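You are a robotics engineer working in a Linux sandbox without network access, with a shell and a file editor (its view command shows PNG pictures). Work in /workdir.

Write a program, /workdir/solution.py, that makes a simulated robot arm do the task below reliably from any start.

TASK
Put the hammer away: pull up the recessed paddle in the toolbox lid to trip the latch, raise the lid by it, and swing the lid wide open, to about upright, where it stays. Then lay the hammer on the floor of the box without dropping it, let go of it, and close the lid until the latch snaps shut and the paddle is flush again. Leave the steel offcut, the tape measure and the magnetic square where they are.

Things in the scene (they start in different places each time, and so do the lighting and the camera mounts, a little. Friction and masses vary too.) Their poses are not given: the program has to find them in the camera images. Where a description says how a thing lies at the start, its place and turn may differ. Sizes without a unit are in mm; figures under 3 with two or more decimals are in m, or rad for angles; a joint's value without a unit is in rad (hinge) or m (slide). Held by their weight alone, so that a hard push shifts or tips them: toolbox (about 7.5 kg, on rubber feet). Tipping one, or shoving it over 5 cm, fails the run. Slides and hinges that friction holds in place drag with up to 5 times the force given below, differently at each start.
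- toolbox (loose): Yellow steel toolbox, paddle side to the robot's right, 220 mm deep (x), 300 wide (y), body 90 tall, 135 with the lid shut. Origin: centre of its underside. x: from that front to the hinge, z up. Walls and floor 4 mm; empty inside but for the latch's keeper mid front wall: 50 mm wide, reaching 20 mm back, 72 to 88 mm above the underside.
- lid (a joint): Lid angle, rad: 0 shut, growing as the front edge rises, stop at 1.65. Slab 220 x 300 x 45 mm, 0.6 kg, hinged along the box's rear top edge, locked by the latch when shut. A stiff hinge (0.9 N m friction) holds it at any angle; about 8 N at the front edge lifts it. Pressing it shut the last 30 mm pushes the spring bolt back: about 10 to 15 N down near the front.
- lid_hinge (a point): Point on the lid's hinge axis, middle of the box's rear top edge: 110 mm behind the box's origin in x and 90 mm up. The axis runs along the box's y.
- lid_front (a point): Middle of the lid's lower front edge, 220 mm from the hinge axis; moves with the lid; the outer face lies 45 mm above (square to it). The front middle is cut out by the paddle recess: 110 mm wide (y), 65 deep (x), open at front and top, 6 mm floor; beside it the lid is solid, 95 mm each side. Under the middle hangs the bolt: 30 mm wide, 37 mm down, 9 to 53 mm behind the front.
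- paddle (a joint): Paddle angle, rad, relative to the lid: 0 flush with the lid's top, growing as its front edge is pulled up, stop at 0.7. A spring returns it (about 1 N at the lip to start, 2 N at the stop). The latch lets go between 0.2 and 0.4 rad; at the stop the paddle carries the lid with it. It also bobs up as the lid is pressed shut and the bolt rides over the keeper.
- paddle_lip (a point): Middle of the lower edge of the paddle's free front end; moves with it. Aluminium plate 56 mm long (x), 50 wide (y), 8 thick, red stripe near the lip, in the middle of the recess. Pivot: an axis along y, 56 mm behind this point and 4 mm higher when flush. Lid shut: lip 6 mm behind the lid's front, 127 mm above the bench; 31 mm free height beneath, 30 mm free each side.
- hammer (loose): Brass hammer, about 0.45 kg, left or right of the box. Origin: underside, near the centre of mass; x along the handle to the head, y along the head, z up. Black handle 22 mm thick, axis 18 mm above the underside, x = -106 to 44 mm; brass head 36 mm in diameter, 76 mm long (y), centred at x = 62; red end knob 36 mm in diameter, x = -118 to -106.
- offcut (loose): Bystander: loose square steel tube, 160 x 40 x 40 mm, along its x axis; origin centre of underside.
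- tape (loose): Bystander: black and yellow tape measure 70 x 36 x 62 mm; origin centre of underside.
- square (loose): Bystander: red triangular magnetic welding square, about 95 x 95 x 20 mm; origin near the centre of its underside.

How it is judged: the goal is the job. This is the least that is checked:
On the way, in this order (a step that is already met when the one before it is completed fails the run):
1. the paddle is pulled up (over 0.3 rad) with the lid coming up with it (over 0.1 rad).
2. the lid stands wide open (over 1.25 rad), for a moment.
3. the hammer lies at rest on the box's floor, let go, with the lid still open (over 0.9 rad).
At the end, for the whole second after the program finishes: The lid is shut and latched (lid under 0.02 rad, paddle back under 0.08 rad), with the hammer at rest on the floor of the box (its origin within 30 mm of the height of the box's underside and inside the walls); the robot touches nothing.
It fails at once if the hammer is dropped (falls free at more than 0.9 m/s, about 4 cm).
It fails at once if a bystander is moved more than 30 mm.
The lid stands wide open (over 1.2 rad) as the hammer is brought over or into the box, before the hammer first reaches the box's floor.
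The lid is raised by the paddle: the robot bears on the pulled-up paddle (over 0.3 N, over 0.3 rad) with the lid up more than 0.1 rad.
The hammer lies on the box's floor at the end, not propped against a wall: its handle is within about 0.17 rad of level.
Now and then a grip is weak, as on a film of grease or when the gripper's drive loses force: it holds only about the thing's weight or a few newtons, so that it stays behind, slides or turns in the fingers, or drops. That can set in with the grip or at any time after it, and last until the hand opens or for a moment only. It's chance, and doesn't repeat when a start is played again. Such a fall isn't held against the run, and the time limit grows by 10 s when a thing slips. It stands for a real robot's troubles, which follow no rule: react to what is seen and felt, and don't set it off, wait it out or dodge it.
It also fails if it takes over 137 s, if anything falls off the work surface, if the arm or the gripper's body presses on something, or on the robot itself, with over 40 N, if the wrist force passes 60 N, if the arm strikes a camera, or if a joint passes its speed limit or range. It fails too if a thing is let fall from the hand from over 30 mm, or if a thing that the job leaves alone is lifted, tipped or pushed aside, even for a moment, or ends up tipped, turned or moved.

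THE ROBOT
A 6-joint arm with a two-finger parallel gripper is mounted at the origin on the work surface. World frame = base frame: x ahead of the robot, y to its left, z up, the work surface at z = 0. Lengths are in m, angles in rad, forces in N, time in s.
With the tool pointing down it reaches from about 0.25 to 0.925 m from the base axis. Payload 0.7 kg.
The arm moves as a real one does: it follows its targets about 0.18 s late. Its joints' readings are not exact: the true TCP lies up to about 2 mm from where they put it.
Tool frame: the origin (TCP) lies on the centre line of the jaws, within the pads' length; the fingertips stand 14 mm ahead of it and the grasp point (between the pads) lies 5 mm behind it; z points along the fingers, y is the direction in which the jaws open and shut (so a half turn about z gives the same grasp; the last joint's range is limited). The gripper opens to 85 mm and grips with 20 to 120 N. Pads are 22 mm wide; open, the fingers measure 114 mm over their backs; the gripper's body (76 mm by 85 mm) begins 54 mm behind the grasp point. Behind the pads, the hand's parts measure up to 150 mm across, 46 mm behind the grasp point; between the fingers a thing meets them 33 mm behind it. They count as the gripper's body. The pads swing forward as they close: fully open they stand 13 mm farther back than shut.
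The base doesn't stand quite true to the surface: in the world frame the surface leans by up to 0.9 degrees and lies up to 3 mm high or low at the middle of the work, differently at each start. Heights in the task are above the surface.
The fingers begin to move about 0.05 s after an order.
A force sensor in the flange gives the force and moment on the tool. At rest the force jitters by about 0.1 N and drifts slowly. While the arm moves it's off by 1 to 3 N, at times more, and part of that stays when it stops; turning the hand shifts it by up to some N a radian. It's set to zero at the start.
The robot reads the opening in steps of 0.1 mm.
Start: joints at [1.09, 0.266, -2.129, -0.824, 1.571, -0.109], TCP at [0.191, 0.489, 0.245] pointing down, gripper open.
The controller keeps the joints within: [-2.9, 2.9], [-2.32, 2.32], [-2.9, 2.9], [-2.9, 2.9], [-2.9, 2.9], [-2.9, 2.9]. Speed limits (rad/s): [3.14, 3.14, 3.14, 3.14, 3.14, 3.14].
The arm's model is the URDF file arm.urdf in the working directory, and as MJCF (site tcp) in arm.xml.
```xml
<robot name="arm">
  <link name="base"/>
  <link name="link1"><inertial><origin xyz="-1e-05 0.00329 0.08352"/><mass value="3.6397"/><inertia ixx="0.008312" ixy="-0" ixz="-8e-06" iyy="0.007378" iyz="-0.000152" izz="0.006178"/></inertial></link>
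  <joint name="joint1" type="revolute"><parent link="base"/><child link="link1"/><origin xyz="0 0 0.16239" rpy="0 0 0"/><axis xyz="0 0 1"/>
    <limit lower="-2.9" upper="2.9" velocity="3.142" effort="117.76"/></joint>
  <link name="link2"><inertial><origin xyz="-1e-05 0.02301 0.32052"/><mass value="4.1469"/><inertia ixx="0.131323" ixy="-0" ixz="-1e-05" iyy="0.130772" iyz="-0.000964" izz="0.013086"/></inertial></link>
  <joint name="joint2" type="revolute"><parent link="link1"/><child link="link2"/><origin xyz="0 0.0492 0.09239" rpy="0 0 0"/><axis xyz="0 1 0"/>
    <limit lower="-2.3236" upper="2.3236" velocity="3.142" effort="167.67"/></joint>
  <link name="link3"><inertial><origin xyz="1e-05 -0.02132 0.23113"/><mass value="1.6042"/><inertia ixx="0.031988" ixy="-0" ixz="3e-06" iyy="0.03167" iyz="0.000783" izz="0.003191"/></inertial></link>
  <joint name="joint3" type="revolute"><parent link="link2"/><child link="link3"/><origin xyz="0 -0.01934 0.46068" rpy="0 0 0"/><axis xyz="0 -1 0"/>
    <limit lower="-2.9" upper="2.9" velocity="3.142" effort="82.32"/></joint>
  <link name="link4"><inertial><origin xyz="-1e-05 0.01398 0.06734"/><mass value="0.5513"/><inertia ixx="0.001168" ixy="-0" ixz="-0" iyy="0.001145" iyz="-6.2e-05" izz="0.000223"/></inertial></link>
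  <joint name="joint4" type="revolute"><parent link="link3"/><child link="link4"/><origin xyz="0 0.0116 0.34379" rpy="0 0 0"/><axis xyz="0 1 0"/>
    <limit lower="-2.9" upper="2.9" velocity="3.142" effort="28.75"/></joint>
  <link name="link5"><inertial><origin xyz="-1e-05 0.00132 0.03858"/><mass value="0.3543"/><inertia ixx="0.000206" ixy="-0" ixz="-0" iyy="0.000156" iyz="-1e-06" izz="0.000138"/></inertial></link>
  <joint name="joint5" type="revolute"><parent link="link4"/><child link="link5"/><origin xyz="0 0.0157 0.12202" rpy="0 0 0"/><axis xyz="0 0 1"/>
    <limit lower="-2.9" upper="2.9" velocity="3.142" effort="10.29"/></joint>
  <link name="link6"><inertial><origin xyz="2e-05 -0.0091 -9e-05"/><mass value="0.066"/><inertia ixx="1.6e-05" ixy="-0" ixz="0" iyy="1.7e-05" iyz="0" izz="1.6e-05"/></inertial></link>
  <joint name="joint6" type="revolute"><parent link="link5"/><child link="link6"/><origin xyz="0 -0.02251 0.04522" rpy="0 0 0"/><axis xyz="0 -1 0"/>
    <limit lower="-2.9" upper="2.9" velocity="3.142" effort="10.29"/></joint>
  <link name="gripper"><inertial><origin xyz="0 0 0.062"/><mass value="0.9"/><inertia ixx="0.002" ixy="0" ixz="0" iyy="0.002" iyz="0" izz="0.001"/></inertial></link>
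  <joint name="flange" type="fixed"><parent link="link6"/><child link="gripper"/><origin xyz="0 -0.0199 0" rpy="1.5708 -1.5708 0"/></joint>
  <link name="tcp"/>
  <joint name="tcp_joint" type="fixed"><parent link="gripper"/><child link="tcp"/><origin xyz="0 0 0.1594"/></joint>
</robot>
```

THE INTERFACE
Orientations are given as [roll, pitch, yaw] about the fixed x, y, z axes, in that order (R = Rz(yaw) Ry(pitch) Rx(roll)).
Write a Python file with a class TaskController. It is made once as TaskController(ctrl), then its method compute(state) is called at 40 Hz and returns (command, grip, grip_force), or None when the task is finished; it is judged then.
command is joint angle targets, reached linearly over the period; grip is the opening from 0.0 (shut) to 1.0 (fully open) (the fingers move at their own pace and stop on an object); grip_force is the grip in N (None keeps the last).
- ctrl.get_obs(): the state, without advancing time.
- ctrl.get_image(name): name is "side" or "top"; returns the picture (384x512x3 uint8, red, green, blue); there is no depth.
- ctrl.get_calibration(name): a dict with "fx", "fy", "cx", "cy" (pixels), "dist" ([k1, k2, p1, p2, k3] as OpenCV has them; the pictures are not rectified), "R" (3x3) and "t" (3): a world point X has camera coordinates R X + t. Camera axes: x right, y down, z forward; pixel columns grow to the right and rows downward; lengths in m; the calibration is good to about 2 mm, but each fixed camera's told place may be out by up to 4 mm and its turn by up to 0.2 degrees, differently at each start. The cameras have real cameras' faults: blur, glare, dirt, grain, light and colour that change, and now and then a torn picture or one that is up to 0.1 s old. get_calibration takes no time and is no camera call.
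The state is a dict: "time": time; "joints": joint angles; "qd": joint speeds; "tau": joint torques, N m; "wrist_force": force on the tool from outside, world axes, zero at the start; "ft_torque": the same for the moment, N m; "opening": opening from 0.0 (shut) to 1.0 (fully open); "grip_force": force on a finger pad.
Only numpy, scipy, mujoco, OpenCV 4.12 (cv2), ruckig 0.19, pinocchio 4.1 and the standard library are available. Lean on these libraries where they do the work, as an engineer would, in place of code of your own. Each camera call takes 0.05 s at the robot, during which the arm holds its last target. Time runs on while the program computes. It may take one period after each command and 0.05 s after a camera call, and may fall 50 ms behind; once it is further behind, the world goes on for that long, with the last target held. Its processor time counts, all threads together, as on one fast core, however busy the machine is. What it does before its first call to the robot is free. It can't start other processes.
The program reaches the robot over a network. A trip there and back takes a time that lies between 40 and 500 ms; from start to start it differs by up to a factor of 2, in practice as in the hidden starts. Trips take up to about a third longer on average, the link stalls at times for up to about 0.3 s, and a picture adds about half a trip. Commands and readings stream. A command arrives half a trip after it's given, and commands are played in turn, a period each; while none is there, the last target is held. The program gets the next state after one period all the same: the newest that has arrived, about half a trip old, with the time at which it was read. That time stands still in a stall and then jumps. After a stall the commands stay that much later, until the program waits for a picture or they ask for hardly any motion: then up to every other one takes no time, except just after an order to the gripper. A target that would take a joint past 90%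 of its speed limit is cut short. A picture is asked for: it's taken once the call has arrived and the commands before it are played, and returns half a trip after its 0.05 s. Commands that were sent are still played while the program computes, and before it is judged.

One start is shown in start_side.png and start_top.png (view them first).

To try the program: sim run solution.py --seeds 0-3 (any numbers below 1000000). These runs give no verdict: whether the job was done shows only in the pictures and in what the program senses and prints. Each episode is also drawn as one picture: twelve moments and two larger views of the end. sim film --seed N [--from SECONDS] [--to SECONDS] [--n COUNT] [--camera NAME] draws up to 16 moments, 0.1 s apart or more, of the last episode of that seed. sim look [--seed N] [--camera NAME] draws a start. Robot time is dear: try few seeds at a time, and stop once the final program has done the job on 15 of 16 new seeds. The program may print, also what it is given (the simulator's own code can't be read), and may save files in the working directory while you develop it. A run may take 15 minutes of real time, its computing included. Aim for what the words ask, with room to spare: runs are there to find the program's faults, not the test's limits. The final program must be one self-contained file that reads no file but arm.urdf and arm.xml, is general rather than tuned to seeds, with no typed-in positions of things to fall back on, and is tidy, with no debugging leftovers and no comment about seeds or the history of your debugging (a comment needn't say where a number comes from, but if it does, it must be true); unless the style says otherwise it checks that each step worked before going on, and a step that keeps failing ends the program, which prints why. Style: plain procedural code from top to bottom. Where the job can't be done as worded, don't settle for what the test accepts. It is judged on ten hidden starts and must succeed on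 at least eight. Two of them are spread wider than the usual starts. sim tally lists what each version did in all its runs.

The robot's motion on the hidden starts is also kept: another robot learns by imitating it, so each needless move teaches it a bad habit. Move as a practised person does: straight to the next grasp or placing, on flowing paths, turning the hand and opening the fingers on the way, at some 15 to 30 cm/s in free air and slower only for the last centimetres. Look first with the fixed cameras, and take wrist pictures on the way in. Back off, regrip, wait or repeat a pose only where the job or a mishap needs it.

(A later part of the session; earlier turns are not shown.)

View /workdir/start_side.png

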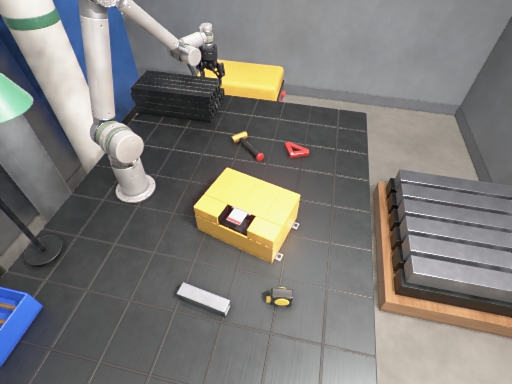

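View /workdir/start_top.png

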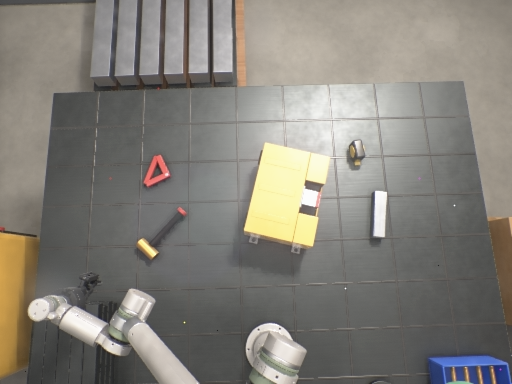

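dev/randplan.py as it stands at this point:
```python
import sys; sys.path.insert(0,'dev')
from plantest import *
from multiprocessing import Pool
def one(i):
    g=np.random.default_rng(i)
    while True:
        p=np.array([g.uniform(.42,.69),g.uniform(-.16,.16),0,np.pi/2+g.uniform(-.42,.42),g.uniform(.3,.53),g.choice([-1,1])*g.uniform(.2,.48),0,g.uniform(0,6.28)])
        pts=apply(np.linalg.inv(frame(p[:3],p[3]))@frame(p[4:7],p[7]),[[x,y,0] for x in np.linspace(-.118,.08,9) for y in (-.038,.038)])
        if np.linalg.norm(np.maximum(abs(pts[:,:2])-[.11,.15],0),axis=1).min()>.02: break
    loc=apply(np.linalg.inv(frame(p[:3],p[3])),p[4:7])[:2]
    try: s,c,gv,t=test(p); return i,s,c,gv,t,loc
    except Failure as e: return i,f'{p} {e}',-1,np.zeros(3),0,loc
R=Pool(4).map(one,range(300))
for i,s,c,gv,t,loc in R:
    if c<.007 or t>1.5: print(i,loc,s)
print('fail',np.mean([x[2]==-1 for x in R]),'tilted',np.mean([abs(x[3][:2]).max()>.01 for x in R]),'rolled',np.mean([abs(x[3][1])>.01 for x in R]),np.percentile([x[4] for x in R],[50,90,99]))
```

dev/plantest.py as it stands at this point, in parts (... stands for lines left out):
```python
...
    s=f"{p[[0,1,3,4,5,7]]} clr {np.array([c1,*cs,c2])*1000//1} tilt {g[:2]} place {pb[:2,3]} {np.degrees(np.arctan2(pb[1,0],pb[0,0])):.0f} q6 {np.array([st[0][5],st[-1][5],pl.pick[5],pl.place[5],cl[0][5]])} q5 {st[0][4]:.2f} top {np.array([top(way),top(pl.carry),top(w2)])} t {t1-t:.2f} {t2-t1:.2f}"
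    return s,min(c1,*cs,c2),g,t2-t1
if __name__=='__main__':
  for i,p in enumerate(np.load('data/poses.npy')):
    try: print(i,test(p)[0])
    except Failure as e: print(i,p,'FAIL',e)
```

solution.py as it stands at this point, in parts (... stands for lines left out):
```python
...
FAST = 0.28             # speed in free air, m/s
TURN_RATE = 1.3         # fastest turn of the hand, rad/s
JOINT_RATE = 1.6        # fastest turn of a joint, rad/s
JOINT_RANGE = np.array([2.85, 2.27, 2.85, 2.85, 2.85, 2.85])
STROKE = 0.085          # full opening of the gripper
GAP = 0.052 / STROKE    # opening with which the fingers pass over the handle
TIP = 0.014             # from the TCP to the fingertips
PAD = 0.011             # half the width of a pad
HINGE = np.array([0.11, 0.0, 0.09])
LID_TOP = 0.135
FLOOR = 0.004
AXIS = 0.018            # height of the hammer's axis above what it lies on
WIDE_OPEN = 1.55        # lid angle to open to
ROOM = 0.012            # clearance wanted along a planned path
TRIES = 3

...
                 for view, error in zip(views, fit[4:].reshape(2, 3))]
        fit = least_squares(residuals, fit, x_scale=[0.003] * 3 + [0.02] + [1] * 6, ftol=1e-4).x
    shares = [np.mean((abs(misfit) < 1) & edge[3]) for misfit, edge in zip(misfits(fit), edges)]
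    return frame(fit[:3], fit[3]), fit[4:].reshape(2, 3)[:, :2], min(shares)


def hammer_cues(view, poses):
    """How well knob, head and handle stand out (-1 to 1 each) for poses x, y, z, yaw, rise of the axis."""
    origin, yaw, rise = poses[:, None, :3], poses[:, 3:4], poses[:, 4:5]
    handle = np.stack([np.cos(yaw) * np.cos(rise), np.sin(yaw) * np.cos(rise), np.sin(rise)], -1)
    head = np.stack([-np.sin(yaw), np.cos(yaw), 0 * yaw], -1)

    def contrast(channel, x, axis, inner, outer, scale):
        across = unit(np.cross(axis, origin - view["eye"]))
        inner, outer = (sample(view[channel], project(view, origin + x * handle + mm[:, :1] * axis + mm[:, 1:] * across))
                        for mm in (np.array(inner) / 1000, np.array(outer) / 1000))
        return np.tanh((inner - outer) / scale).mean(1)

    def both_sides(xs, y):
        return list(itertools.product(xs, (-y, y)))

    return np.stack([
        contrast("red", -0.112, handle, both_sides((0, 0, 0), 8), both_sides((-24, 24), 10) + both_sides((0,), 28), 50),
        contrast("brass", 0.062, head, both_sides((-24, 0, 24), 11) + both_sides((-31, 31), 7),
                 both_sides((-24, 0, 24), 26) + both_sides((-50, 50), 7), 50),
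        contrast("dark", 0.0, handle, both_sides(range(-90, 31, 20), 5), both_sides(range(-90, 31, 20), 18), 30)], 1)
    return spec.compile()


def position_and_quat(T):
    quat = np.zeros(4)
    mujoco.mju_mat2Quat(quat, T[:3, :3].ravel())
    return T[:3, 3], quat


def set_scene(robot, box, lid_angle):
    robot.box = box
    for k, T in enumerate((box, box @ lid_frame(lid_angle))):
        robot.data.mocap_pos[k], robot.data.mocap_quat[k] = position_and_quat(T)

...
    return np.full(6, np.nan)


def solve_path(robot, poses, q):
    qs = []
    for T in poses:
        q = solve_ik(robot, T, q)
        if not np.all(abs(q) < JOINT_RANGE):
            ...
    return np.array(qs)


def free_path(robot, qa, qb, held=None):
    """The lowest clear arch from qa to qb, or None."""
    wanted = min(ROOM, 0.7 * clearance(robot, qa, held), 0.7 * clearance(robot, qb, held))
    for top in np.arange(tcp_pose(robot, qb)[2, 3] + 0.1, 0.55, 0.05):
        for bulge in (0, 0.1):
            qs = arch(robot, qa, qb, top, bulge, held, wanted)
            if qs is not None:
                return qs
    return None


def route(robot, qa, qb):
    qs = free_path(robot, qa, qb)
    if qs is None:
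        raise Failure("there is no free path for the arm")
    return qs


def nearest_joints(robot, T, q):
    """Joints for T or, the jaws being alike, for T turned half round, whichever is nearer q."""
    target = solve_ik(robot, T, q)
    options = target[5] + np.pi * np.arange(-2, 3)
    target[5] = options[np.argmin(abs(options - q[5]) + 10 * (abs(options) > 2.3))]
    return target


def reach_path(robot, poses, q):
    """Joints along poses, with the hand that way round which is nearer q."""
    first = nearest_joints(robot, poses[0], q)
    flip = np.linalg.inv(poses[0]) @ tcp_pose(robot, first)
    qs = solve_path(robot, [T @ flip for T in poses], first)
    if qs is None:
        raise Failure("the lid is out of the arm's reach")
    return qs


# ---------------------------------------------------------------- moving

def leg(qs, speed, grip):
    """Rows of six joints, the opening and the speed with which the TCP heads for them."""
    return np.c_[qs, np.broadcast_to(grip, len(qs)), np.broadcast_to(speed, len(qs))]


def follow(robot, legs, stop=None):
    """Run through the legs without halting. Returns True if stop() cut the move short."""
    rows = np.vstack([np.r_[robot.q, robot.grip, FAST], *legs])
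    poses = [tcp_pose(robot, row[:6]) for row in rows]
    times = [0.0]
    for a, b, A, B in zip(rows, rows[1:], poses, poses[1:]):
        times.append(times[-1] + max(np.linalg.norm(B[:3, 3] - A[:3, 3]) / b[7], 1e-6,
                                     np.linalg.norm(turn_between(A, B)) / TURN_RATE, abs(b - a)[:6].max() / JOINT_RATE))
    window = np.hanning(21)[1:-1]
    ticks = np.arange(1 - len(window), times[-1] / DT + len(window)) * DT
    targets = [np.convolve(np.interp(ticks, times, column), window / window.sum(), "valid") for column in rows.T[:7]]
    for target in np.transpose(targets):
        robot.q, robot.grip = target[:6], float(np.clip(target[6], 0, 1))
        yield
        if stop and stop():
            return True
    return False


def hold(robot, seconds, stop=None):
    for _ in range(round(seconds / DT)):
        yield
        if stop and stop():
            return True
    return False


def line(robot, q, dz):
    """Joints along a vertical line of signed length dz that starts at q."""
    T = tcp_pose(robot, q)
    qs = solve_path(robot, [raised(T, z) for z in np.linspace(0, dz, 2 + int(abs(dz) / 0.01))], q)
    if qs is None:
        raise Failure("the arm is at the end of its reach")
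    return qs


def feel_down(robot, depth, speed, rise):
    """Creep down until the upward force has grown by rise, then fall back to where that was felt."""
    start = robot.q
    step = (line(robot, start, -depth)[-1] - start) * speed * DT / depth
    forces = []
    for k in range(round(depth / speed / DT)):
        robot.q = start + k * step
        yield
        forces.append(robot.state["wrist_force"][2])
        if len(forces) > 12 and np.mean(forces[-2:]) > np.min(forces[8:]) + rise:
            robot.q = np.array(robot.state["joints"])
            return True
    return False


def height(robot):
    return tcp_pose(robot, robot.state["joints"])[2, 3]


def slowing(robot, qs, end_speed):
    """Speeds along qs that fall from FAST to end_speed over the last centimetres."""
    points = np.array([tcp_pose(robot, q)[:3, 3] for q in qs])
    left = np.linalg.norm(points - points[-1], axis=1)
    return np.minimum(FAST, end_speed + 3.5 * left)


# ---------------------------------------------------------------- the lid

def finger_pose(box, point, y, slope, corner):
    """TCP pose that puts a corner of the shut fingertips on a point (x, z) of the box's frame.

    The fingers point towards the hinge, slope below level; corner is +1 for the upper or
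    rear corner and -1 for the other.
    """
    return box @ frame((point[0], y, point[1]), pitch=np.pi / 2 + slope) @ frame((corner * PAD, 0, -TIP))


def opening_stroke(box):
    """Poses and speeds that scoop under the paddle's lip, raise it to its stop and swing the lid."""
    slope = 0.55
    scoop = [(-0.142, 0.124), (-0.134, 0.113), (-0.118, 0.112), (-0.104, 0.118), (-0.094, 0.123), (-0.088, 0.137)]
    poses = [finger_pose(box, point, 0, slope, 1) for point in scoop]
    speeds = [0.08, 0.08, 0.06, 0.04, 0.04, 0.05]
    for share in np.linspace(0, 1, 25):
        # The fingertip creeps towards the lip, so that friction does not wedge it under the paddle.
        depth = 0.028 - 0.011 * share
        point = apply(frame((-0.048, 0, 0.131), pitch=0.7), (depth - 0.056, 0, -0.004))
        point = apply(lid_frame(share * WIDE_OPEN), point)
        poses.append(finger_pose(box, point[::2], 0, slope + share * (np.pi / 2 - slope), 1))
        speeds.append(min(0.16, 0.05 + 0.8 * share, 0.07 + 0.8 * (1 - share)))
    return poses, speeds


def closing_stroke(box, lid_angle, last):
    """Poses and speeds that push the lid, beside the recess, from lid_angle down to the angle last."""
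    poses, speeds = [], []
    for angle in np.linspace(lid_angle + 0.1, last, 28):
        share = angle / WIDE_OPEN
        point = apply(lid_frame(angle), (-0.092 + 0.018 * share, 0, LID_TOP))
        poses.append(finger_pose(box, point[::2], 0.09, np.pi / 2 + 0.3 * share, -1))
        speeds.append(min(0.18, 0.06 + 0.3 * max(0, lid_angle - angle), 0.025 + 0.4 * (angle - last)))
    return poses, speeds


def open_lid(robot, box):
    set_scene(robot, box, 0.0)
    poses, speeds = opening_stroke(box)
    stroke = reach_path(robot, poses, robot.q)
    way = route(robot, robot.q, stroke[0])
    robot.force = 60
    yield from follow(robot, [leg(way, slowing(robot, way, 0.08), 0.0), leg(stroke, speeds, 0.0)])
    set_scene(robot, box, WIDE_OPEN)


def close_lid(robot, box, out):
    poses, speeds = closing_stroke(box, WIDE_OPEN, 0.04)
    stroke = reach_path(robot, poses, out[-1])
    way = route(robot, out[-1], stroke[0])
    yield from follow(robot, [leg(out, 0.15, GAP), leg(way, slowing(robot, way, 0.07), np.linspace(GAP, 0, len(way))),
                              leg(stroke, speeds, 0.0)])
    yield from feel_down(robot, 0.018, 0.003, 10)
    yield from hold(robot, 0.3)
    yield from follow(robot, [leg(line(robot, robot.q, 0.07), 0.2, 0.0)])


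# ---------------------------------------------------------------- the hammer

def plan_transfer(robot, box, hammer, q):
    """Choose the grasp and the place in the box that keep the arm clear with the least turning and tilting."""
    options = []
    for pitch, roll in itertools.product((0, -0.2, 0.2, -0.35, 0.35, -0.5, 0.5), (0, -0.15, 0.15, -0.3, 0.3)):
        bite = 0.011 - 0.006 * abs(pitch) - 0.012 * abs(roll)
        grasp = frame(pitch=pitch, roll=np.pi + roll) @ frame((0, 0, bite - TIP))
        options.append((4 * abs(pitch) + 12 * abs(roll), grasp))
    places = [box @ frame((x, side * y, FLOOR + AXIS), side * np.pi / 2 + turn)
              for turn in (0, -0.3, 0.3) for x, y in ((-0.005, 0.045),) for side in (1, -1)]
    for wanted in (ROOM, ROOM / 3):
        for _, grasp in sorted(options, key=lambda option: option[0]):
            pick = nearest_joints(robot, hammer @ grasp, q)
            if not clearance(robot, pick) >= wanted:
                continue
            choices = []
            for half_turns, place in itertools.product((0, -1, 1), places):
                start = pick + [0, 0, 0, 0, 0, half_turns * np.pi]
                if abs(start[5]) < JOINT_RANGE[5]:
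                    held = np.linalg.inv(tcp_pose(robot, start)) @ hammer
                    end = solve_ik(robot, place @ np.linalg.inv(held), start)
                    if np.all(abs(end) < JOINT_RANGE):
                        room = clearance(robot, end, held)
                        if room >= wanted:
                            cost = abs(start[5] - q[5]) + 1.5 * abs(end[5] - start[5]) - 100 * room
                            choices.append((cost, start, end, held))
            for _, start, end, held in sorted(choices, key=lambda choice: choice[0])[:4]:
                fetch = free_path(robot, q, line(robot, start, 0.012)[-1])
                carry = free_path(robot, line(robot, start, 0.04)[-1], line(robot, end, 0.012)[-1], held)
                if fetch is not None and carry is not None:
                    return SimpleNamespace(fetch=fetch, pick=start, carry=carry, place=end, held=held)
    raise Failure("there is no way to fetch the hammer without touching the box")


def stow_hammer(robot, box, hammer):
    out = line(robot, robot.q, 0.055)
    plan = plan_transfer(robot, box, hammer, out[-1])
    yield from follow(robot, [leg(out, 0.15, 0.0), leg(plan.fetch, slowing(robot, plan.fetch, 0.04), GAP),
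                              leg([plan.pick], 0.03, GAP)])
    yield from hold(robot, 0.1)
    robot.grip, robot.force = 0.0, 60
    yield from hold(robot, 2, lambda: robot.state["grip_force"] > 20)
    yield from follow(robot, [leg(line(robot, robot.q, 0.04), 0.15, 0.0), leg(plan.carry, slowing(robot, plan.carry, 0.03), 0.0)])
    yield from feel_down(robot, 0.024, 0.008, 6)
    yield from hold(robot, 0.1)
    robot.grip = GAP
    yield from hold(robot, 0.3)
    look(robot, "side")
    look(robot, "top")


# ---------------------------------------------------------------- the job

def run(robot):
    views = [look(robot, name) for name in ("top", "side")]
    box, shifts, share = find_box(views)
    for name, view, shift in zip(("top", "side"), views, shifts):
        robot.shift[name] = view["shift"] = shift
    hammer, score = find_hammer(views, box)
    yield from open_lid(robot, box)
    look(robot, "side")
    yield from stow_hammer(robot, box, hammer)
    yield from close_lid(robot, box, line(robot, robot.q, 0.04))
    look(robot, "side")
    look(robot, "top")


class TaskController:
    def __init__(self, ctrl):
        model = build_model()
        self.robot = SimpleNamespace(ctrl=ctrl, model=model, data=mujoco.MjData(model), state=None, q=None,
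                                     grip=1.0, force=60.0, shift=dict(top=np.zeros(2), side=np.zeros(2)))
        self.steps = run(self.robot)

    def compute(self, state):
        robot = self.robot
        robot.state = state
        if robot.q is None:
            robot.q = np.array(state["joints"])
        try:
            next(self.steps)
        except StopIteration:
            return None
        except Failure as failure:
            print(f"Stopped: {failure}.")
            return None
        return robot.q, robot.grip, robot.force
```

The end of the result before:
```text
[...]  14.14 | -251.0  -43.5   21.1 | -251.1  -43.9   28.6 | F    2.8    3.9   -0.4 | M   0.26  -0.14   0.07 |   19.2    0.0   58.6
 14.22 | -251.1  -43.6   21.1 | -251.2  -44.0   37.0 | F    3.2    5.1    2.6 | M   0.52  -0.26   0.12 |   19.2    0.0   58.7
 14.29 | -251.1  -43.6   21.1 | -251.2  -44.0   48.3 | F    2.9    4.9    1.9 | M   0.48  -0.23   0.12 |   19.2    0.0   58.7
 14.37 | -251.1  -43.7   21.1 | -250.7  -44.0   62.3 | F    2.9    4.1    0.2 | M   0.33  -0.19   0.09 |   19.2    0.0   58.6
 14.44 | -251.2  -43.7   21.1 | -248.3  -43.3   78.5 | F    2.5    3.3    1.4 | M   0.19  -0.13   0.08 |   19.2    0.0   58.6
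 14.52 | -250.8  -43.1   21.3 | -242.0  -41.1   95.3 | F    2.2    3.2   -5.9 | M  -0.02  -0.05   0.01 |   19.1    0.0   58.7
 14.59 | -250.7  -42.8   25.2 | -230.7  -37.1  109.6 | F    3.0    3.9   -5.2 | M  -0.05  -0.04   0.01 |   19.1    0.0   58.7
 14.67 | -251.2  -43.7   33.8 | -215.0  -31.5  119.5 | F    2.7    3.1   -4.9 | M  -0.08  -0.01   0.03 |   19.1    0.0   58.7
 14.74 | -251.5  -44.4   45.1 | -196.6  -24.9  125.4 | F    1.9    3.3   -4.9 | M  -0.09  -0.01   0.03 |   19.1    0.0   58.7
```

```bash
cd /workdir; python -c "
import mujoco; print(mujoco.mj_multiRay.__doc__)"; python - <<'E'
s=open('solution.py').read()
head=s[:s.index("def hammer_cues(")]
head=head.replace("JOINT_RANGE = np.array([2.85, 2.27, 2.85, 2.85, 2.85, 2.85])","JOINT_RANGE = np.array([2.8, 2.25, 2.85, 2.8, 2.8, 2.8])")
head=head.replace("TRIES = 3\n","TRIES = 4\nCAMERAS = (\"top\", \"side\")\n")
head=head.replace("GAP = 0.052 / STROKE    # opening with which the fingers pass over the handle","GAP = 0.052 / STROKE    # opening with which the fingers pass over the handle\nGRIP_FORCE = 22.0       # light enough for the handle to give way if the hammer meets something")
head=head.replace('''    return frame(fit[:3], fit[3]), fit[4:].reshape(2, 3)[:, :2], min(shares)
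''','''    return frame(fit[:3], fit[3]), fit[4:].reshape(2, 3)[:, :2], min(shares)


def silhouette(view, T, blocks):
    """Mask of the picture covered by blocks, given as ranges of x, y and z in the frame T."""
    mask = np.zeros(view["yellow"].shape, np.uint8)
    for block in blocks:
        corners = project(view, apply(T, list(itertools.product(*block))))
        cv2.fillConvexPoly(mask, cv2.convexHull(np.round(16 * corners).astype(np.int32)), 1, shift=4)
    return mask


def find_lid_angle(view, box):
    """The angle at which the lid best accounts for the yellow that the walls do not."""
    yellow = view["yellow"] - np.median(sample(view["yellow"], project(view, apply(box, BENCH_RING))))
    evidence = np.clip(yellow / 15 - 1, -1, 1) * (1 - silhouette(view, box, WALLS))
    angles = np.arange(0, 1.66, 0.015)
    slab = [((-0.045, 0.11), (-0.15, 0.15), (0.09, LID_TOP))]
    slab += [((-0.11, -0.045), y, (0.09, LID_TOP)) for y in ((-0.15, -0.055), (0.055, 0.15))]
    return max(angles, key=lambda angle: cv2.sumElems(evidence * silhouette(view, box @ lid_frame(angle), slab))[0])
''')
head=head.replace("FLOOR = 0.004\n",'''FLOOR = 0.004
WALLS = [(x, (-0.15, 0.15), (0, 0.09)) for x in ((-0.11, -0.106), (0.106, 0.11))]
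WALLS += [((-0.11, 0.11), y, (0, 0.09)) for y in ((-0.15, -0.146), (0.146, 0.15))]
''')
head=head.replace("apply(box, BENCH_RING)","apply(box, bench)").replace('''    yellow = view["yellow"] - np.median(''','''    bench = [(-0.2, y, 0) for y in np.linspace(-0.2, 0.2, 40)]
    yellow = view["yellow"] - np.median(''')
body='''def in_sight(robot, view, points):
    """Which of the points neither the box nor the arm hides from the camera."""
    tcp_pose(robot, robot.q)
    rays = points - view["eye"]
    geoms, distances = np.zeros(len(rays), np.int32), np.zeros(len(rays))
    mujoco.mj_multiRay(robot.model, robot.data, view["eye"], unit(rays).ravel(), SOLID, True, -1,
                       geoms, distances, None, len(rays), mujoco.mjMAXVAL)
    inside = (abs(project(view, points) - [256, 192]) < [252, 188]).all(1)
    return inside & ((geoms < 0) | (distances > np.linalg.norm(rays, axis=1)))


def hammer_cues(robot, view, poses):
    """How well knob, head and handle stand out, from -1 to 1, or NaN where hidden.

    A pose is the origin on the hammer's axis, the yaw, and the rise of the handle towards the head.
    """
    origin, yaw, rise = poses[:, None, :3], poses[:, 3:4], poses[:, 4:5]
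    handle = np.stack([np.cos(yaw) * np.cos(rise), np.sin(yaw) * np.cos(rise), np.sin(rise)], -1)
    head = np.stack([-np.sin(yaw), np.cos(yaw), 0 * yaw], -1)

    def contrast(channel, x, axis, inner, outer, scale):
        centre = origin + x * handle
        across = unit(np.cross(axis, centre - view["eye"]))
        inner, outer = (sample(view[channel], project(view, centre + at[:, :1] * axis + at[:, 1:] * across))
                        for at in (np.array(inner) / 1000, np.array(outer) / 1000))
        return np.where(in_sight(robot, view, centre[:, 0]), np.tanh((inner - outer) / scale).mean(1), np.nan)

    def pairs(along, across):
        return list(itertools.product(along, (-across, across)))

    grip = range(-60, 61, 30)
    return np.stack([
        contrast("red", -0.112, handle, pairs((0, 0, 0), 8), pairs((-24, 24), 10) + pairs((0,), 28), 50),
        contrast("brass", 0.062, head, pairs((-24, 0, 24), 11) + pairs((-31, 31), 7),
                 pairs((-24, 0, 24), 26) + pairs((-50, 50), 7), 50),
        contrast("dark", -0.03, handle, pairs(grip, 5), pairs(grip, 18), 30)], 1)


def hammer_score(robot, views, poses):
    """Parts that should show and do not count against a pose; knob and head seen together count for it."""
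    cues = np.array([hammer_cues(robot, view, poses) for view in views])
    together = np.nan_to_num(cues[..., :2]).max(0).min(1)
    return np.nan_to_num(cues - [0.3, 0.3, 0]).sum(0) @ [1, 1, 0.5] + together


def refine_hammer(robot, views, pose, spread):
    rng = np.random.default_rng(0)
    for _ in range(6):
        poses = pose + spread * rng.standard_normal((160, 5))
        elite = poses[np.argsort(-hammer_score(robot, views, poses))[:20]]
        pose, spread = elite.mean(0), 1.15 * elite.std(0)
    return pose


def hammer_guesses(robot, view, knob_height, head_height):
    """Poses that put the knob on one of the picture's red spots, with the handle pointing any way."""
    spots = cv2.GaussianBlur(view["red"], (0, 0), 1.2) - cv2.GaussianBlur(view["red"], (0, 0), 5)
    rows, cols = np.nonzero((spots == maximum_filter(spots, 7)) & (spots > 6))
    knobs = back_project(view, np.c_[cols, rows].astype(float), robot.box[2, 3] + knob_height)
    near = (knobs[:, 0] > 0) & (knobs[:, 0] < 0.95) & (abs(knobs[:, 1]) < 0.7)
    knobs = knobs[near][np.argsort(-spots[rows, cols][near])[:16]]
    yaw, rise = np.radians(np.arange(0, 360, 4)), np.arcsin((head_height - knob_height) / 0.174)
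    from_knob = np.c_[0.112 * np.cos(rise) * np.c_[np.cos(yaw), np.sin(yaw), np.tan(rise) + 0 * yaw], yaw, rise + 0 * yaw]
    return (np.pad(knobs, ((0, 0), (0, 2)))[:, None] + from_knob).reshape(-1, 5)


def find_hammer(robot, views, last=None):
    """The hammer's pose and its cues in each view. After a slip from the pose last it may lie propped up."""
    def best_of(guesses, spread):
        guesses = np.vstack(guesses)
        if not len(guesses):
            return []
        return [refine_hammer(robot, views, guesses[hammer_score(robot, views, guesses).argmax()], np.array(spread))]

    level = [0.004, 0.004, 0, 0.04, 0]
    found = best_of([hammer_guesses(robot, view, AXIS, AXIS) for view in views], level)
    if last is not None:
        found += best_of([last], 2 * np.array(level))
        for heights in ([(z, AXIS) for z in (0.045, 0.07, 0.095, 0.12, 0.145)],
                        [(AXIS, z) for z in (0.05, 0.08, 0.11, 0.14)], [(0.105, 0.105)]):
            found += best_of([hammer_guesses(robot, views[0], *pair) for pair in heights], [0.005, 0.005, 0.008, 0.04, 0.08])
    if not found:
        return None, np.full((len(views), 3), np.nan)
    found = np.array(found)
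    propped = (abs(found[:, 4]) > 0) | (found[:, 2] > 0.05)
    pose = found[np.argmax(hammer_score(robot, views, found) - 0.4 * propped)]
    return pose, np.array([hammer_cues(robot, view, pose[None])[0] for view in views])


def hammer_frame(pose):
    return frame(pose[:3], pose[3], -pose[4])


# ---------------------------------------------------------------- arm model and paths

def build_model():
    """The arm with rough shapes round its links (in mm), and the things it must keep clear of."""
    arm, hand, load = 1, 2, 4
    spec = mujoco.MjSpec.from_file("arm.xml")

    def rod(body, a, b, radius, kind):
        body.add_geom(type=mujoco.mjtGeom.mjGEOM_CYLINDER, fromto=np.r_[a, b] / 1000, size=[radius / 1000, 0, 0],
                      contype=kind, conaffinity=0, group=int(kind == load))

    def block(body, ranges, meets):
        body.add_geom(type=mujoco.mjtGeom.mjGEOM_BOX, pos=np.mean(ranges, 1), size=np.ptp(ranges, 1) / 2,
                      contype=0, conaffinity=meets, margin=2 * ROOM, group=int(meets == arm))

    rod(spec.body("link2"), (0, 25, 0), (0, 25, 460), 45, arm)
    rod(spec.body("link3"), (0, -55, 0), (0, 95, 0), 55, arm)
    rod(spec.body("link3"), (0, -15, 0), (0, -15, 344), 34, arm)
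    rod(spec.body("link4"), (0, -98, 0), (0, 40, 0), 36, arm)
    rod(spec.body("link4"), (0, 16, 0), (0, 16, 135), 34, arm)
    rod(spec.body("link5"), (0, -45, 45), (0, 75, 45), 32, arm)
    gripper = spec.body("gripper")
    rod(gripper, (0, 0, 0), (0, 0, 100), 44, hand)
    for z, half_width, radius in ((78, 68, 18), (114, 65, 18), (140, 48, 16), (160, 38, 12)):
        rod(gripper, (0, -half_width, z), (0, half_width, z), radius, hand)
    hammer = spec.worldbody.add_body(name="hammer")
    hammer.add_freejoint()
    rod(hammer, (-118, 0, 0), (44, 0, 0), 18, load)
    rod(hammer, (62, -38, 0), (62, 38, 0), 18, load)

    block(spec.worldbody, ((-1, 1.5), (-1.5, 1.5), (-0.1, 0.062)), arm)     # up to the tallest bystander
    keeper = ((-0.106, -0.086), (-0.025, 0.025), (0.072, 0.088))
    slab = ((-0.11, 0.11), (-0.15, 0.15), (0.09, LID_TOP))
    bolt = ((-0.101, -0.057), (-0.015, 0.015), (0.053, 0.09))
    for blocks in (WALLS + [keeper], [slab, bolt]):
        body = spec.worldbody.add_body(mocap=True)
        for ranges in blocks:
            block(body, ranges, arm | hand | load)
    return spec.compile()


'''
head=head.replace("TRIES = 4\n","TRIES = 4\nSOLID = np.array([1, 0, 0, 0, 0, 0], np.uint8)      # the model's group of shapes that block the view\n")
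mid=s[s.index("def position_and_quat("):s.index("def free_path(")]
mid=mid.replace('''def set_scene(robot, box, lid_angle):
    robot.box = box
    for k, T in enumerate((box, box @ lid_frame(lid_angle))):''','''def set_lid(robot, angle):
    """Stand the model's box where the real one is, with its lid at this angle."""
    for k, T in enumerate((robot.box, robot.box @ lid_frame(angle))):''')
mid=mid.replace('''def solve_path(robot, poses, q):
''','''def solve_path(robot, poses, q):
    """Joints along poses, starting near q, or None if one is out of reach."""
''')
tail='''def free_path(robot, qa, qb, held=None):
    """The lowest clear arch from qa to qb, or None."""
    wanted = min(ROOM, 0.7 * clearance(robot, qa, held), 0.7 * clearance(robot, qb, held))
    for top in np.arange(tcp_pose(robot, qb)[2, 3] + 0.08, 0.52, 0.04):
        for bulge in (0, 0.1, 0.2):
            qs = arch(robot, qa, qb, top, bulge, held, wanted)
            if qs is not None:
                return qs
    return None


def line(robot, q, dz):
    """Joints along a vertical line of signed length dz that starts at q."""
    T = tcp_pose(robot, q)
    return solve_path(robot, [raised(T, z) for z in np.linspace(0, dz, 2 + int(abs(dz) / 0.015))], q)


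def nearest_joints(robot, T, q):
    """Joints for T or, the jaws being alike, for T turned half round, whichever is nearer q."""
    target = solve_ik(robot, T, q)
    options = target[5] + np.pi * np.arange(-2, 3)
    target[5] = options[np.argmin(abs(options - q[5]) + 10 * (abs(options) > 2.3))]
    return target


def plan_stroke(robot, poses, q):
    """A free path from q to the first of the poses and the joints along them all, or None."""
    first = nearest_joints(robot, poses[0], q)
    if np.isnan(first).any():
        return None
    flip = np.linalg.inv(poses[0]) @ tcp_pose(robot, first)
    stroke = solve_path(robot, [T @ flip for T in poses], first)
    way = None if stroke is None else free_path(robot, q, first)
    return None if way is None else (way, stroke)


def require(plan, purpose):
    if plan is None:
        raise Failure(f"the arm has no clear way to {purpose}")
    return plan


# ---------------------------------------------------------------- moving

def leg(qs, speed, grip):
    """Rows of six joints, the opening and the speed with which the TCP heads for them."""
    return np.c_[qs, np.broadcast_to(grip, len(qs)), np.broadcast_to(speed, len(qs))]


def slowing(robot, qs, end_speed, rate=3.5):
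    """Speeds along qs that fall from FAST to end_speed over the last centimetres."""
    points = np.array([tcp_pose(robot, q)[:3, 3] for q in qs])
    return np.minimum(FAST, end_speed + rate * np.linalg.norm(points - points[-1], axis=1))


def follow(robot, legs, stop=None):
    """Run through the legs in one flowing move. Brakes and returns True if stop(robot) comes true."""
    rows = np.vstack([np.r_[robot.q, robot.grip, FAST], *legs])
    poses = [tcp_pose(robot, row[:6]) for row in rows]
    times = [0.0]
    for a, b, A, B in zip(rows, rows[1:], poses, poses[1:]):
        times.append(times[-1] + max(np.linalg.norm(B[:3, 3] - A[:3, 3]) / b[7], 1e-6,
                                     np.linalg.norm(turn_between(A, B)) / TURN_RATE, abs(b - a)[:6].max() / JOINT_RATE))
    window = np.hanning(21)[1:-1]
    ticks = np.arange(1 - len(window), times[-1] / DT + len(window)) * DT
    targets = np.transpose([np.convolve(np.interp(ticks, times, column), window / window.sum(), "valid")
                            for column in rows.T[:7]])
    for target in targets:
        step = target[:6] - robot.q
        robot.q, robot.grip = target[:6], float(np.clip(target[6], 0, 1))
        yield
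        if stop and stop(robot):
            for share in np.linspace(0.85, 0, 7):
                robot.q = robot.q + share * step
                yield
            return True
    return False


def hold(robot, seconds, stop=None):
    for _ in range(round(seconds / DT)):
        yield
        if stop and stop(robot):
            return


def feel_down(robot, depth, rise, stop=None):
    """Creep down until the upward force has grown by rise. Returns the TCP's height there, or None.

    The target is kept only a little below where the arm was last read to be, which bounds
    the force however late the readings are.
    """
    start, top = robot.q, tcp_pose(robot, robot.q)[2, 3]
    down = (require(line(robot, start, -depth), "feel its way down")[-1] - start) / depth
    first, least, gone, track = robot.state["wrist_force"][2], np.inf, 0.0, {}
    while gone < depth and not (stop and stop(robot)):
        z, force = tcp_pose(robot, robot.state["joints"])[2, 3], robot.state["wrist_force"][2]
        track[robot.state["time"]] = z
        (t0, z0), (t1, z1) = list(track.items())[-4:][0], (robot.state["time"], z)
        if z0 - z1 < 0.008 * (t1 - t0):
            least = min(least, force)
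        if force > min(least + rise, first + 28):
            robot.q = np.array(robot.state["joints"])
            return z
        lead = z - (top - gone)
        gone += DT * np.clip((0.003 - lead) / 0.15, 0.0015, 0.008)
        robot.q = start + gone * down
        yield
    return None


# ---------------------------------------------------------------- the lid

def finger_pose(box, point, slope, corner):
    """TCP pose that puts a corner of the shut fingertips on a point in the box's frame.

    The fingers point backwards, slope below level; corner is 1 for the upper or rear corner, else -1.
    """
    return box @ frame(point, pitch=np.pi / 2 + slope) @ frame((corner * PAD, 0, -TIP))


def opening_stroke(box, start):
    """Poses and speeds that scoop under the paddle's lip, lift it to its stop and swing the lid up from start."""
    slope = 0.55 + min(start, 1.0)
    scoop = [(-0.142, 0, 0.124), (-0.134, 0, 0.113), (-0.118, 0, 0.112),
             (-0.104, 0, 0.118), (-0.094, 0, 0.123), (-0.088, 0, 0.137)]
    poses = [finger_pose(box, point, slope, 1) for point in apply(lid_frame(start), scoop)]
    speeds = [0.08, 0.08, 0.06, 0.04, 0.04, 0.05]
    paddle = frame((-0.048, 0, 0.131), pitch=0.7)
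    for share in np.linspace(0, 1, 25):
        # The fingertip drifts towards the lip, so that friction does not wedge it under the paddle.
        point = apply(lid_frame(start + share * (WIDE_OPEN - start)) @ paddle, (-0.028 - 0.011 * share, 0, -0.004))
        poses.append(finger_pose(box, point, slope + share * (np.pi / 2 - slope), 1))
        speeds.append(min(0.16, 0.05 + 0.8 * share, 0.07 + 0.8 * (1 - share)))
    return poses, speeds


def closing_stroke(box):
    """Poses and speeds that push the lid from behind, beside the recess, until it is all but shut."""
    y = min((0.09, -0.09), key=lambda y: abs(np.linalg.norm(apply(box, (0, y, 0))) - 0.56))
    poses, speeds = [], []
    for angle in np.linspace(WIDE_OPEN + 0.14, 0.028, 34):
        share = angle / WIDE_OPEN
        point = apply(lid_frame(angle), (-0.092 + 0.018 * share, y, LID_TOP))
        poses.append(finger_pose(box, point, np.pi / 2 + 0.3 * share, -1))
        speeds.append(min(0.18, 0.07 + 0.3 * max(0, WIDE_OPEN - angle), 0.02 + 0.45 * angle))
    return poses, speeds


def open_lid(robot):
    """Returns, with the fingers still under the paddle, the joints along the line that draws them out."""
    angle, out = 0.0, np.array([robot.q])
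    for _ in range(TRIES):
        poses, speeds = opening_stroke(robot.box, angle)
        way, stroke = require(plan_stroke(robot, poses, out[-1]), "reach the paddle")
        yield from follow(robot, [leg(out, 0.15, robot.grip), leg(way, slowing(robot, way, 0.08), 0), leg(stroke, speeds, 0)])
        out = require(line(robot, robot.q, 0.055), "leave the paddle")
        angle = find_lid_angle(look(robot, "side"), robot.box)
        if angle < 1.35:
            angle = max(angle, find_lid_angle(look(robot, "side"), robot.box))
        if angle >= 1.35:
            set_lid(robot, WIDE_OPEN)
            return out
        set_lid(robot, angle)
    raise Failure("the lid does not come up with the paddle")


def close_lid(robot, out):
    poses, speeds = closing_stroke(robot.box)
    way, stroke = require(plan_stroke(robot, poses, out[-1]), "get behind the lid")
    yield from follow(robot, [leg(out, 0.15, robot.grip), leg(way, slowing(robot, way, 0.07), np.linspace(robot.grip, 0, len(way))),
                              leg(stroke, speeds, 0)])
    shut = robot.box[2, 3] + LID_TOP + TIP
    for _ in range(TRIES):
        z = yield from feel_down(robot, 0.018, 9)
        if z is None or z < shut + 0.009:
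            break
    yield from follow(robot, [leg(require(line(robot, robot.q, 0.06), "leave the lid"), 0.2, 0)])
    if z is None or z >= shut + 0.009:
        raise Failure("the lid was not felt to come down on the box")


# ---------------------------------------------------------------- the hammer

def grasps():
    """TCP frames on the handle at the centre of mass, the most upright first."""
    tilts = itertools.product((0, -0.2, 0.2, -0.35, 0.35, -0.5, 0.5, -0.7), (0, -0.15, 0.15, -0.3, 0.3))
    for pitch, roll in sorted(tilts, key=lambda tilt: abs(tilt[0]) + 3 * abs(tilt[1])):
        bite = 0.012 - 0.005 * abs(pitch) - 0.014 * abs(roll)       # how far the fingertips pass the handle's axis
        yield frame(pitch=pitch, roll=np.pi + roll) @ frame((0, 0, bite - TIP))


def placings(robot, hammer, pick, q, wanted):
    """Pairs of joints for the grasp and for the hammer on the box's floor, those with the least turning first."""
    options = []
    for half_turns in (0, -1, 1):
        start = pick + [0, 0, 0, 0, 0, half_turns * np.pi]
        if abs(start[5]) > JOINT_RANGE[5]:
            continue
        held = np.linalg.inv(tcp_pose(robot, start)) @ hammer
        for side, turn in itertools.product((1, -1), (0, -0.3, 0.3)):
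            # The hand goes down to one side of the keeper and the bolt.
            place = robot.box @ frame((-0.005, side * 0.045, FLOOR + AXIS), side * np.pi / 2 + turn)
            end = solve_ik(robot, place @ np.linalg.inv(held), start)
            room = clearance(robot, end, held) if np.all(abs(end) < JOINT_RANGE) else 0
            if room >= wanted:
                options.append((abs(start[5] - q[5]) + 1.5 * abs(end[5] - start[5]) - 100 * room, start, end, held))
    return [option[1:] for option in sorted(options, key=lambda option: option[0])]


def plan_transfer(robot, hammer, q):
    """Paths from q to the hammer and on into the box, with a clear way out of it again; None if there are none."""
    behind_lid = closing_stroke(robot.box)[0][:1]
    for wanted, grasp in itertools.product((ROOM, ROOM / 3), grasps()):
        pick = nearest_joints(robot, hammer @ grasp, q)
        lift = line(robot, pick, 0.06)
        if lift is None or min(clearance(robot, each) for each in lift) < wanted:
            continue
        for start, end, held in placings(robot, hammer, pick, q, wanted)[:3]:
            lift, out, hover = line(robot, start, 0.06), line(robot, end, 0.045), line(robot, end, 0.007)
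            if lift is None or out is None:
                continue
            carry = free_path(robot, lift[-1], hover[-1], held)
            fetch = None if carry is None else free_path(robot, q, lift[1])
            if fetch is not None and plan_stroke(robot, behind_lid, out[-1]):
                return SimpleNamespace(fetch=fetch, lift=lift, carry=carry, held=held)
    return None


def hand_is_empty(robot):
    return robot.state["opening"] * STROKE < 0.014


def transfer(robot, hammer, out):
    """Grasp the hammer and lay it in the box. Returns its pose there, or None if it did not stay in the hand."""
    plan = require(plan_transfer(robot, hammer_frame(hammer), out[-1]), "fetch the hammer")
    yield from follow(robot, [leg(out, 0.15, robot.grip), leg(plan.fetch, slowing(robot, plan.fetch, 0.05), GAP),
                              leg(plan.lift[:1], 0.04, GAP)])
    robot.grip = 0.0
    yield from hold(robot, 2.0, lambda robot: hand_is_empty(robot) or robot.state["grip_force"] > 0.3 * GRIP_FORCE)
    if hand_is_empty(robot) or robot.state["opening"] * STROKE > 0.03:
        return None
    if (yield from follow(robot, [leg(plan.lift, 0.16, 0), leg(plan.carry, slowing(robot, plan.carry, 0.025, 2.6), 0)], hand_is_empty)):
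        return None
    if (yield from feel_down(robot, 0.02, 4.5, hand_is_empty)) is None:
        return None
    laid = tcp_pose(robot, robot.q) @ plan.held
    return np.r_[laid[:2, 3], robot.box[2, 3] + FLOOR + AXIS, np.arctan2(laid[1, 0], laid[0, 0]), 0]


def lies_at(robot, pose):
    """Whether the side camera shows the hammer's ends, as far as it can see them, at this pose."""
    view = look(robot, "side")
    pose = refine_hammer(robot, [view], pose, np.array([0.004, 0.004, 0, 0.03, 0]))
    ends = hammer_cues(robot, view, pose[None])[0, :2]
    return not np.any(ends < 0.25)


def lies_in_box(robot, pose):
    x, y, z = apply(np.linalg.inv(robot.box), pose[:3])
    return abs(x) < 0.106 and abs(y) < 0.146 and z < FLOOR + AXIS + 0.012 and abs(pose[4]) < 0.12


def search_hammer(robot, last):
    """Find the hammer after a mishap, moving the arm aside only if it is in the way."""
    for attempt in range(TRIES):
        pose, cues = find_hammer(robot, [look(robot, name) for name in CAMERAS], last)
        seen = np.nan_to_num(cues[:, :2]) > 0.4
        plain = seen.all() or (seen.all(1).any() and pose[4] == 0 and not np.any(cues[:, :2] < 0.2))
        if plain or (attempt > 0 and (seen.any(0).all() or (seen.any() and not np.any(cues[:, :2] < 0.2)))):
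            return pose
        if attempt == 0:
            behind = apply(np.linalg.inv(robot.box), tcp_pose(robot, robot.q)[:3, 3])[0] > HINGE[0]
            aside = frame((0.22, 0.45 if behind else -0.42, 0.3), roll=np.pi)
            way, _ = require(plan_stroke(robot, [aside], robot.q), "get out of the cameras' view")
            yield from follow(robot, [leg(way, FAST, GAP)])
    raise Failure("the hammer slipped and cannot be found")


def stow_hammer(robot, hammer, out):
    """Returns, with the hammer let go on the box's floor, the joints along the line that lifts the hand off it."""
    for _ in range(TRIES):
        laid = yield from transfer(robot, hammer, out)
        robot.grip = GAP
        yield from hold(robot, 0.2)
        out = require(line(robot, robot.q, 0.045), "lift the hand")
        if laid is not None and lies_at(robot, laid):
            return out
        if tcp_pose(robot, robot.q)[2, 3] < 0.08:
            yield from follow(robot, [leg(out, 0.15, GAP)])
        hammer = yield from search_hammer(robot, hammer if laid is None else laid)
        out = np.array([robot.q])
        if lies_in_box(robot, hammer):
            return out
        print("The hammer is not on the floor of the box; fetching it again.")
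    raise Failure("the hammer keeps slipping from the fingers")


# ---------------------------------------------------------------- the job

def survey(robot):
    """Find the box and return the hammer's pose, taking fresh pictures if either is doubtful."""
    for _ in range(TRIES):
        views = [look(robot, name) for name in CAMERAS]
        box, shifts, share = find_box(views)
        if share < 0.35 or abs(shifts).max() > 2.5:
            doubt = "toolbox"
            continue
        robot.box = box
        set_lid(robot, 0.0)
        for view, shift in zip(views, shifts):
            view["shift"] = shift
        hammer, cues = find_hammer(robot, views)
        if np.all(np.nan_to_num(cues[:, :2]).max(0) > 0.4):
            robot.shift = dict(zip(CAMERAS, shifts))
            return hammer
        doubt = "hammer"
    raise Failure(f"the {doubt} cannot be made out in the pictures")


def run(robot):
    hammer = survey(robot)
    out = yield from open_lid(robot)
    out = yield from stow_hammer(robot, hammer, out)
    yield from close_lid(robot, out)
    print("The hammer is in the box and the lid is shut.")


class TaskController:
    def __init__(self, ctrl):
        model = build_model()
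        self.robot = SimpleNamespace(ctrl=ctrl, model=model, data=mujoco.MjData(model), state=None, q=None, grip=1.0,
                                     box=None, shift={name: np.zeros(2) for name in CAMERAS})
        self.steps = run(self.robot)

    def compute(self, state):
        robot = self.robot
        robot.state = state
        if robot.q is None:
            robot.q = np.array(state["joints"])
        try:
            next(self.steps)
        except StopIteration:
            return None
        except Failure as failure:
            print(f"Stopped: {failure}.")
            return None
        return robot.q, robot.grip, GRIP_FORCE
'''
open('solution.py','w').write(head+body+mid+tail)
E
cat > dev/plantest.py <<'E'
import sys,time; sys.path.insert(0,'.')
from solution import *
np.set_printoptions(precision=2,suppress=True,linewidth=190)
Q0=np.array([1.09, 0.266, -2.129, -0.824, 1.571, -0.109])
r=TaskController(None).robot
cl=lambda qs,h=None:min(clearance(r,q,h) for q in qs)
def test(p):
    box=r.box=frame(p[:3],p[3]); ham=frame([p[4],p[5],.018],p[7]); t=time.process_time()
    set_lid(r,0); poses,sp=opening_stroke(box,0); way,st=require(plan_stroke(r,poses,Q0),'open')
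    def armclear(qs,angs):
        ct=r.model.geom_contype.copy(); r.model.geom_contype[ct==2]=0; c=1
        for q,a in zip(qs,angs): set_lid(r,a); c=min(c,clearance(r,q))
        r.model.geom_contype[:]=ct; return c
    c1=armclear(st,np.r_[np.zeros(6),np.linspace(0,WIDE_OPEN,25)])
    set_lid(r,WIDE_OPEN); out=line(r,st[-1],.055); t1=time.process_time()
    pl=require(plan_transfer(r,ham,out[-1]),'transfer'); t2=time.process_time()
    cs=[cl(pl.fetch),cl(pl.carry,pl.held)]
    o=line(r,pl.carry[-1],.038); poses,sp=closing_stroke(box); w2,cs_=require(plan_stroke(r,poses,o[-1]),'close'); cs.append(cl(w2))
    c2=armclear(cs_,np.minimum(WIDE_OPEN,np.linspace(WIDE_OPEN+.14,.028,34)))
    g=np.linalg.inv(pl.held)[:3,2]; pb=np.linalg.inv(box)@tcp_pose(r,pl.carry[-1])@pl.held
    top=lambda qs:max(tcp_pose(r,q)[2,3] for q in qs)
    s=f"{p[[0,1,3,4,5,7]]} clr {np.array([c1,*cs,c2])*1000//1} tilt {g[:2]} place {np.degrees(np.arctan2(pb[1,0],pb[0,0])):.0f} q6 {np.array([st[0][5],st[-1][5],pl.lift[0][5],pl.carry[-1][5],cs_[0][5]])} top {np.array([top(way),top(pl.carry),top(w2)])} t {t2-t1:.2f}"
    return s,min(c1,*cs,c2),g,t2-t1
if __name__=='__main__':
  for i,p in enumerate(np.load('data/poses.npy')):
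    try: print(i,test(p)[0])
    except Failure as e: print(i,p,'FAIL',e)
E
python dev/plantest.py; OMP_NUM_THREADS=1 python dev/randplan.py
```

```text
mj_multiRay(m: mujoco._structs.MjModel, d: mujoco._structs.MjData, pnt: typing.Annotated[numpy.typing.NDArray[numpy.float64], "[3, 1]"], vec: typing.Annotated[numpy.typing.NDArray[numpy.float64], "[m, 1]"], geomgroup: typing.Annotated[numpy.typing.NDArray[numpy.uint8], "[6, 1]"] | None, flg_static: bool, bodyexclude: typing.SupportsInt | typing.SupportsIndex, geomid: typing.Annotated[numpy.typing.NDArray[numpy.int32], "[m, 1]", "flags.writeable"], dist: typing.Annotated[numpy.typing.NDArray[numpy.float64], "[m, 1]", "flags.writeable"], normal: typing.Annotated[numpy.typing.NDArray[numpy.float64], "[m, 1]", "flags.writeable"] | None, nray: typing.SupportsInt | typing.SupportsIndex, cutoff: typing.SupportsFloat | typing.SupportsIndex) -> None

Intersect multiple rays emanating from a single point, compute normals if given. Similar semantics to mj_ray, but vec, normal and dist are arrays. Geoms further than cutoff are ignored.

0 [ 0.61  0.03  1.21  0.39 -0.22  3.39] clr [24. 12. 13. 15. 24.] tilt [ 0. -0.] place -107 q6 [ 1.11  2.11  2.25  0.59 -0.81] top [0.25 0.15 0.35] t 0.29
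1 [ 0.67  0.08  1.9   0.43 -0.46  4.01] clr [24. 12. 10. 15. 24.] tilt [-0. -0.] place 107 q6 [0.56 1.51 1.36 2.52 1.68] top [0.25 0.18 0.35] t 0.21
2 [ 0.44 -0.08  1.27  0.41 -0.33  3.52] clr [24. 16. 12. 14. 24.] tilt [ 0. -0.] place -107 q6 [ 0.59  1.91  1.98  0.3  -1.11] top [0.25 0.14 0.35] t 0.23
3 [ 0.57 -0.04  1.63  0.42 -0.34  3.1 ] clr [24. 16. 11. 15. 24.] tilt [ 0. -0.] place 107 q6 [0.55 1.61 2.41 2.58 1.83] top [0.25 0.14 0.35] t 0.24
4 [ 0.53  0.03  1.26  0.46 -0.26  5.21] clr [24. 12. 13. 14. 24.] tilt [-0. -0.] place -107 q6 [ 0.9   2.09  0.46  0.53 -0.97] top [0.25 0.14 0.35] t 0.23
5 [ 0.65 -0.01  1.41  0.41  0.33  3.99] clr [24. 24. 13. 15. 24.] tilt [ 0. -0.] place 107 q6 [ 0.85  1.87 -0.28 -0.24 -1.06] top [0.25 0.37 0.35] t 0.43
6 [ 0.47 -0.01  1.48  0.45  0.29  2.  ] clr [24. 20. 15. 16. 24.] tilt [-0.48  0.  ] place -90 q6 [ 0.59  1.84 -1.33 -0.04 -1.17] top [0.25 0.41 0.35] t 0.33
7 [ 0.57  0.07  1.37  0.45 -0.25  1.23] clr [24. 15. 12. 14. 24.] tilt [-0. -0.] place 73 q6 [ 0.93  2.04  1.29  0.53 -0.87] top [0.25 0.15 0.35] t 0.19
8 [0.53 0.1  1.78 0.42 0.35 0.61] clr [24. 14. 10. 14. 24.] tilt [ 0.2 -0. ] place -90 q6 [ 0.6   1.74 -0.03 -0.13 -1.27] top [0.25 0.37 0.35] t 0.48
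9 [ 0.49 -0.03  1.77  0.48  0.4   2.99] clr [24. 20. 11. 15. 24.] tilt [ 0. -0.] place 73 q6 [ 0.42  1.51  0.76 -0.14 -1.45] top [0.25 0.37 0.35] t 0.47
10 [ 0.56  0.03  1.31  0.4  -0.38  0.85] clr [24. 12. 12. 14. 24.] tilt [-0.  0.] place 73 q6 [ 0.9   2.04  1.42  0.52 -1.02] top [0.25 0.15 0.35] t 0.27
11 [ 0.61 -0.05  1.22  0.33  0.36  4.66] clr [24. 12. 13. 15. 24.] tilt [ 0. -0.] place -107 q6 [ 0.94  1.99  2.34  0.46 -0.93] top [0.25 0.37 0.35] t 0.42
12 [ 0.46  0.15  1.34  0.5  -0.26  5.53] clr [24. 15. 16. 15. 24.] tilt [-0. -0.] place -90 q6 [ 1.    2.25  0.18  0.38 -0.84] top [0.25 0.14 0.35] t 0.24
13 [ 0.5  -0.    1.39  0.32 -0.32  2.39] clr [24. 14. 16. 12. 24.] tilt [ 0. -0.] place 90 q6 [ 0.69  1.93 -0.14  0.06 -1.1 ] top [0.25 0.14 0.35] t 0.23
14 [ 0.5  -0.11  1.84  0.31  0.31  2.55] clr [24. 22. 13. 12. 24.] tilt [-0.2 -0. ] place 107 q6 [ 0.34  1.27  1.33 -1.02 -1.65] top [0.25 0.37 0.35] t 0.56
15 [ 0.61 -0.05  1.23  0.51  0.32  0.31] clr [24. 24. 16. 16. 24.] tilt [-0. -0.] place -90 q6 [ 0.93  1.98  0.16  0.15 -0.94] top [0.25 0.37 0.35] t 0.41
70 [0.25 0.04] [0.52 0.07 0.   1.42 0.52 0.33 0.   1.3 ] the arm has no clear way to transfer
71 [ 0.21 -0.  ] [0.49 0.01 0.   1.79 0.45 0.21 0.   3.29] the arm has no clear way to transfer
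79 [0.47 0.21] [ 0.67 -0.14  0.    1.93  0.31  0.24  0.    3.  ] the arm has no clear way to open
80 [0.16 0.19] [0.63 0.08 1.28 0.49 0.28 3.82] clr [24.  5.  5. 22. 24.] tilt [-0.46  0.3 ] place 107 q6 [ 1.15  2.11 -0.16  0.16 -0.82] top [0.25 0.45 0.38] t 1.68
107 [0.23 0.13] [ 0.6  -0.01  0.    1.57  0.47  0.22  0.    2.61] the arm has no clear way to transfer
185 [0.23 0.12] [0.48 0.01 1.45 0.39 0.25 0.16] clr [24.  9.  9.  9. 24.] tilt [-0.   -0.15] place -107 q6 [ 0.64  1.91  0.36  0.37 -1.12] top [0.25 0.37 0.35] t 1.86
188 [ 0.24 -0.07] [0.45 0.07 1.85 0.44 0.32 4.29] clr [24. 24.  4. 16. 24.] tilt [0.64 0.  ] place 90 q6 [ 0.46  1.67 -0.4  -0.17 -1.3 ] top [0.25 0.37 0.35] t 0.36
215 [0.11 0.22] [0.58 0.12 1.43 0.37 0.26 1.37] clr [24. 14.  9. 13. 24.] tilt [-0.19 -0.3 ] place -107 q6 [ 0.98  2.06 -0.76  0.57 -0.86] top [0.25 0.37 0.35] t 2.52
232 [0.23 0.2 ] [0.58 0.05 0.   1.61 0.36 0.28 0.   2.18] the arm has no clear way to transfer
237 [ 0.27 -0.06] [ 0.48 -0.06  1.63  0.53  0.2   0.37] clr [24. 15.  5.  9. 24.] tilt [-0.47 -0.15] place -107 q6 [ 0.46  1.59 -0.04  0.05 -1.37] top [0.25 0.37 0.35] t 0.70
292 [0.22 0.08] [0.62 0.07 0.   1.76 0.49 0.27 0.   4.49] the arm has no clear way to transfer
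fail 0.02 tilted 0.17666666666666667 rolled 0.02 [0.35 0.59 1.09]
```

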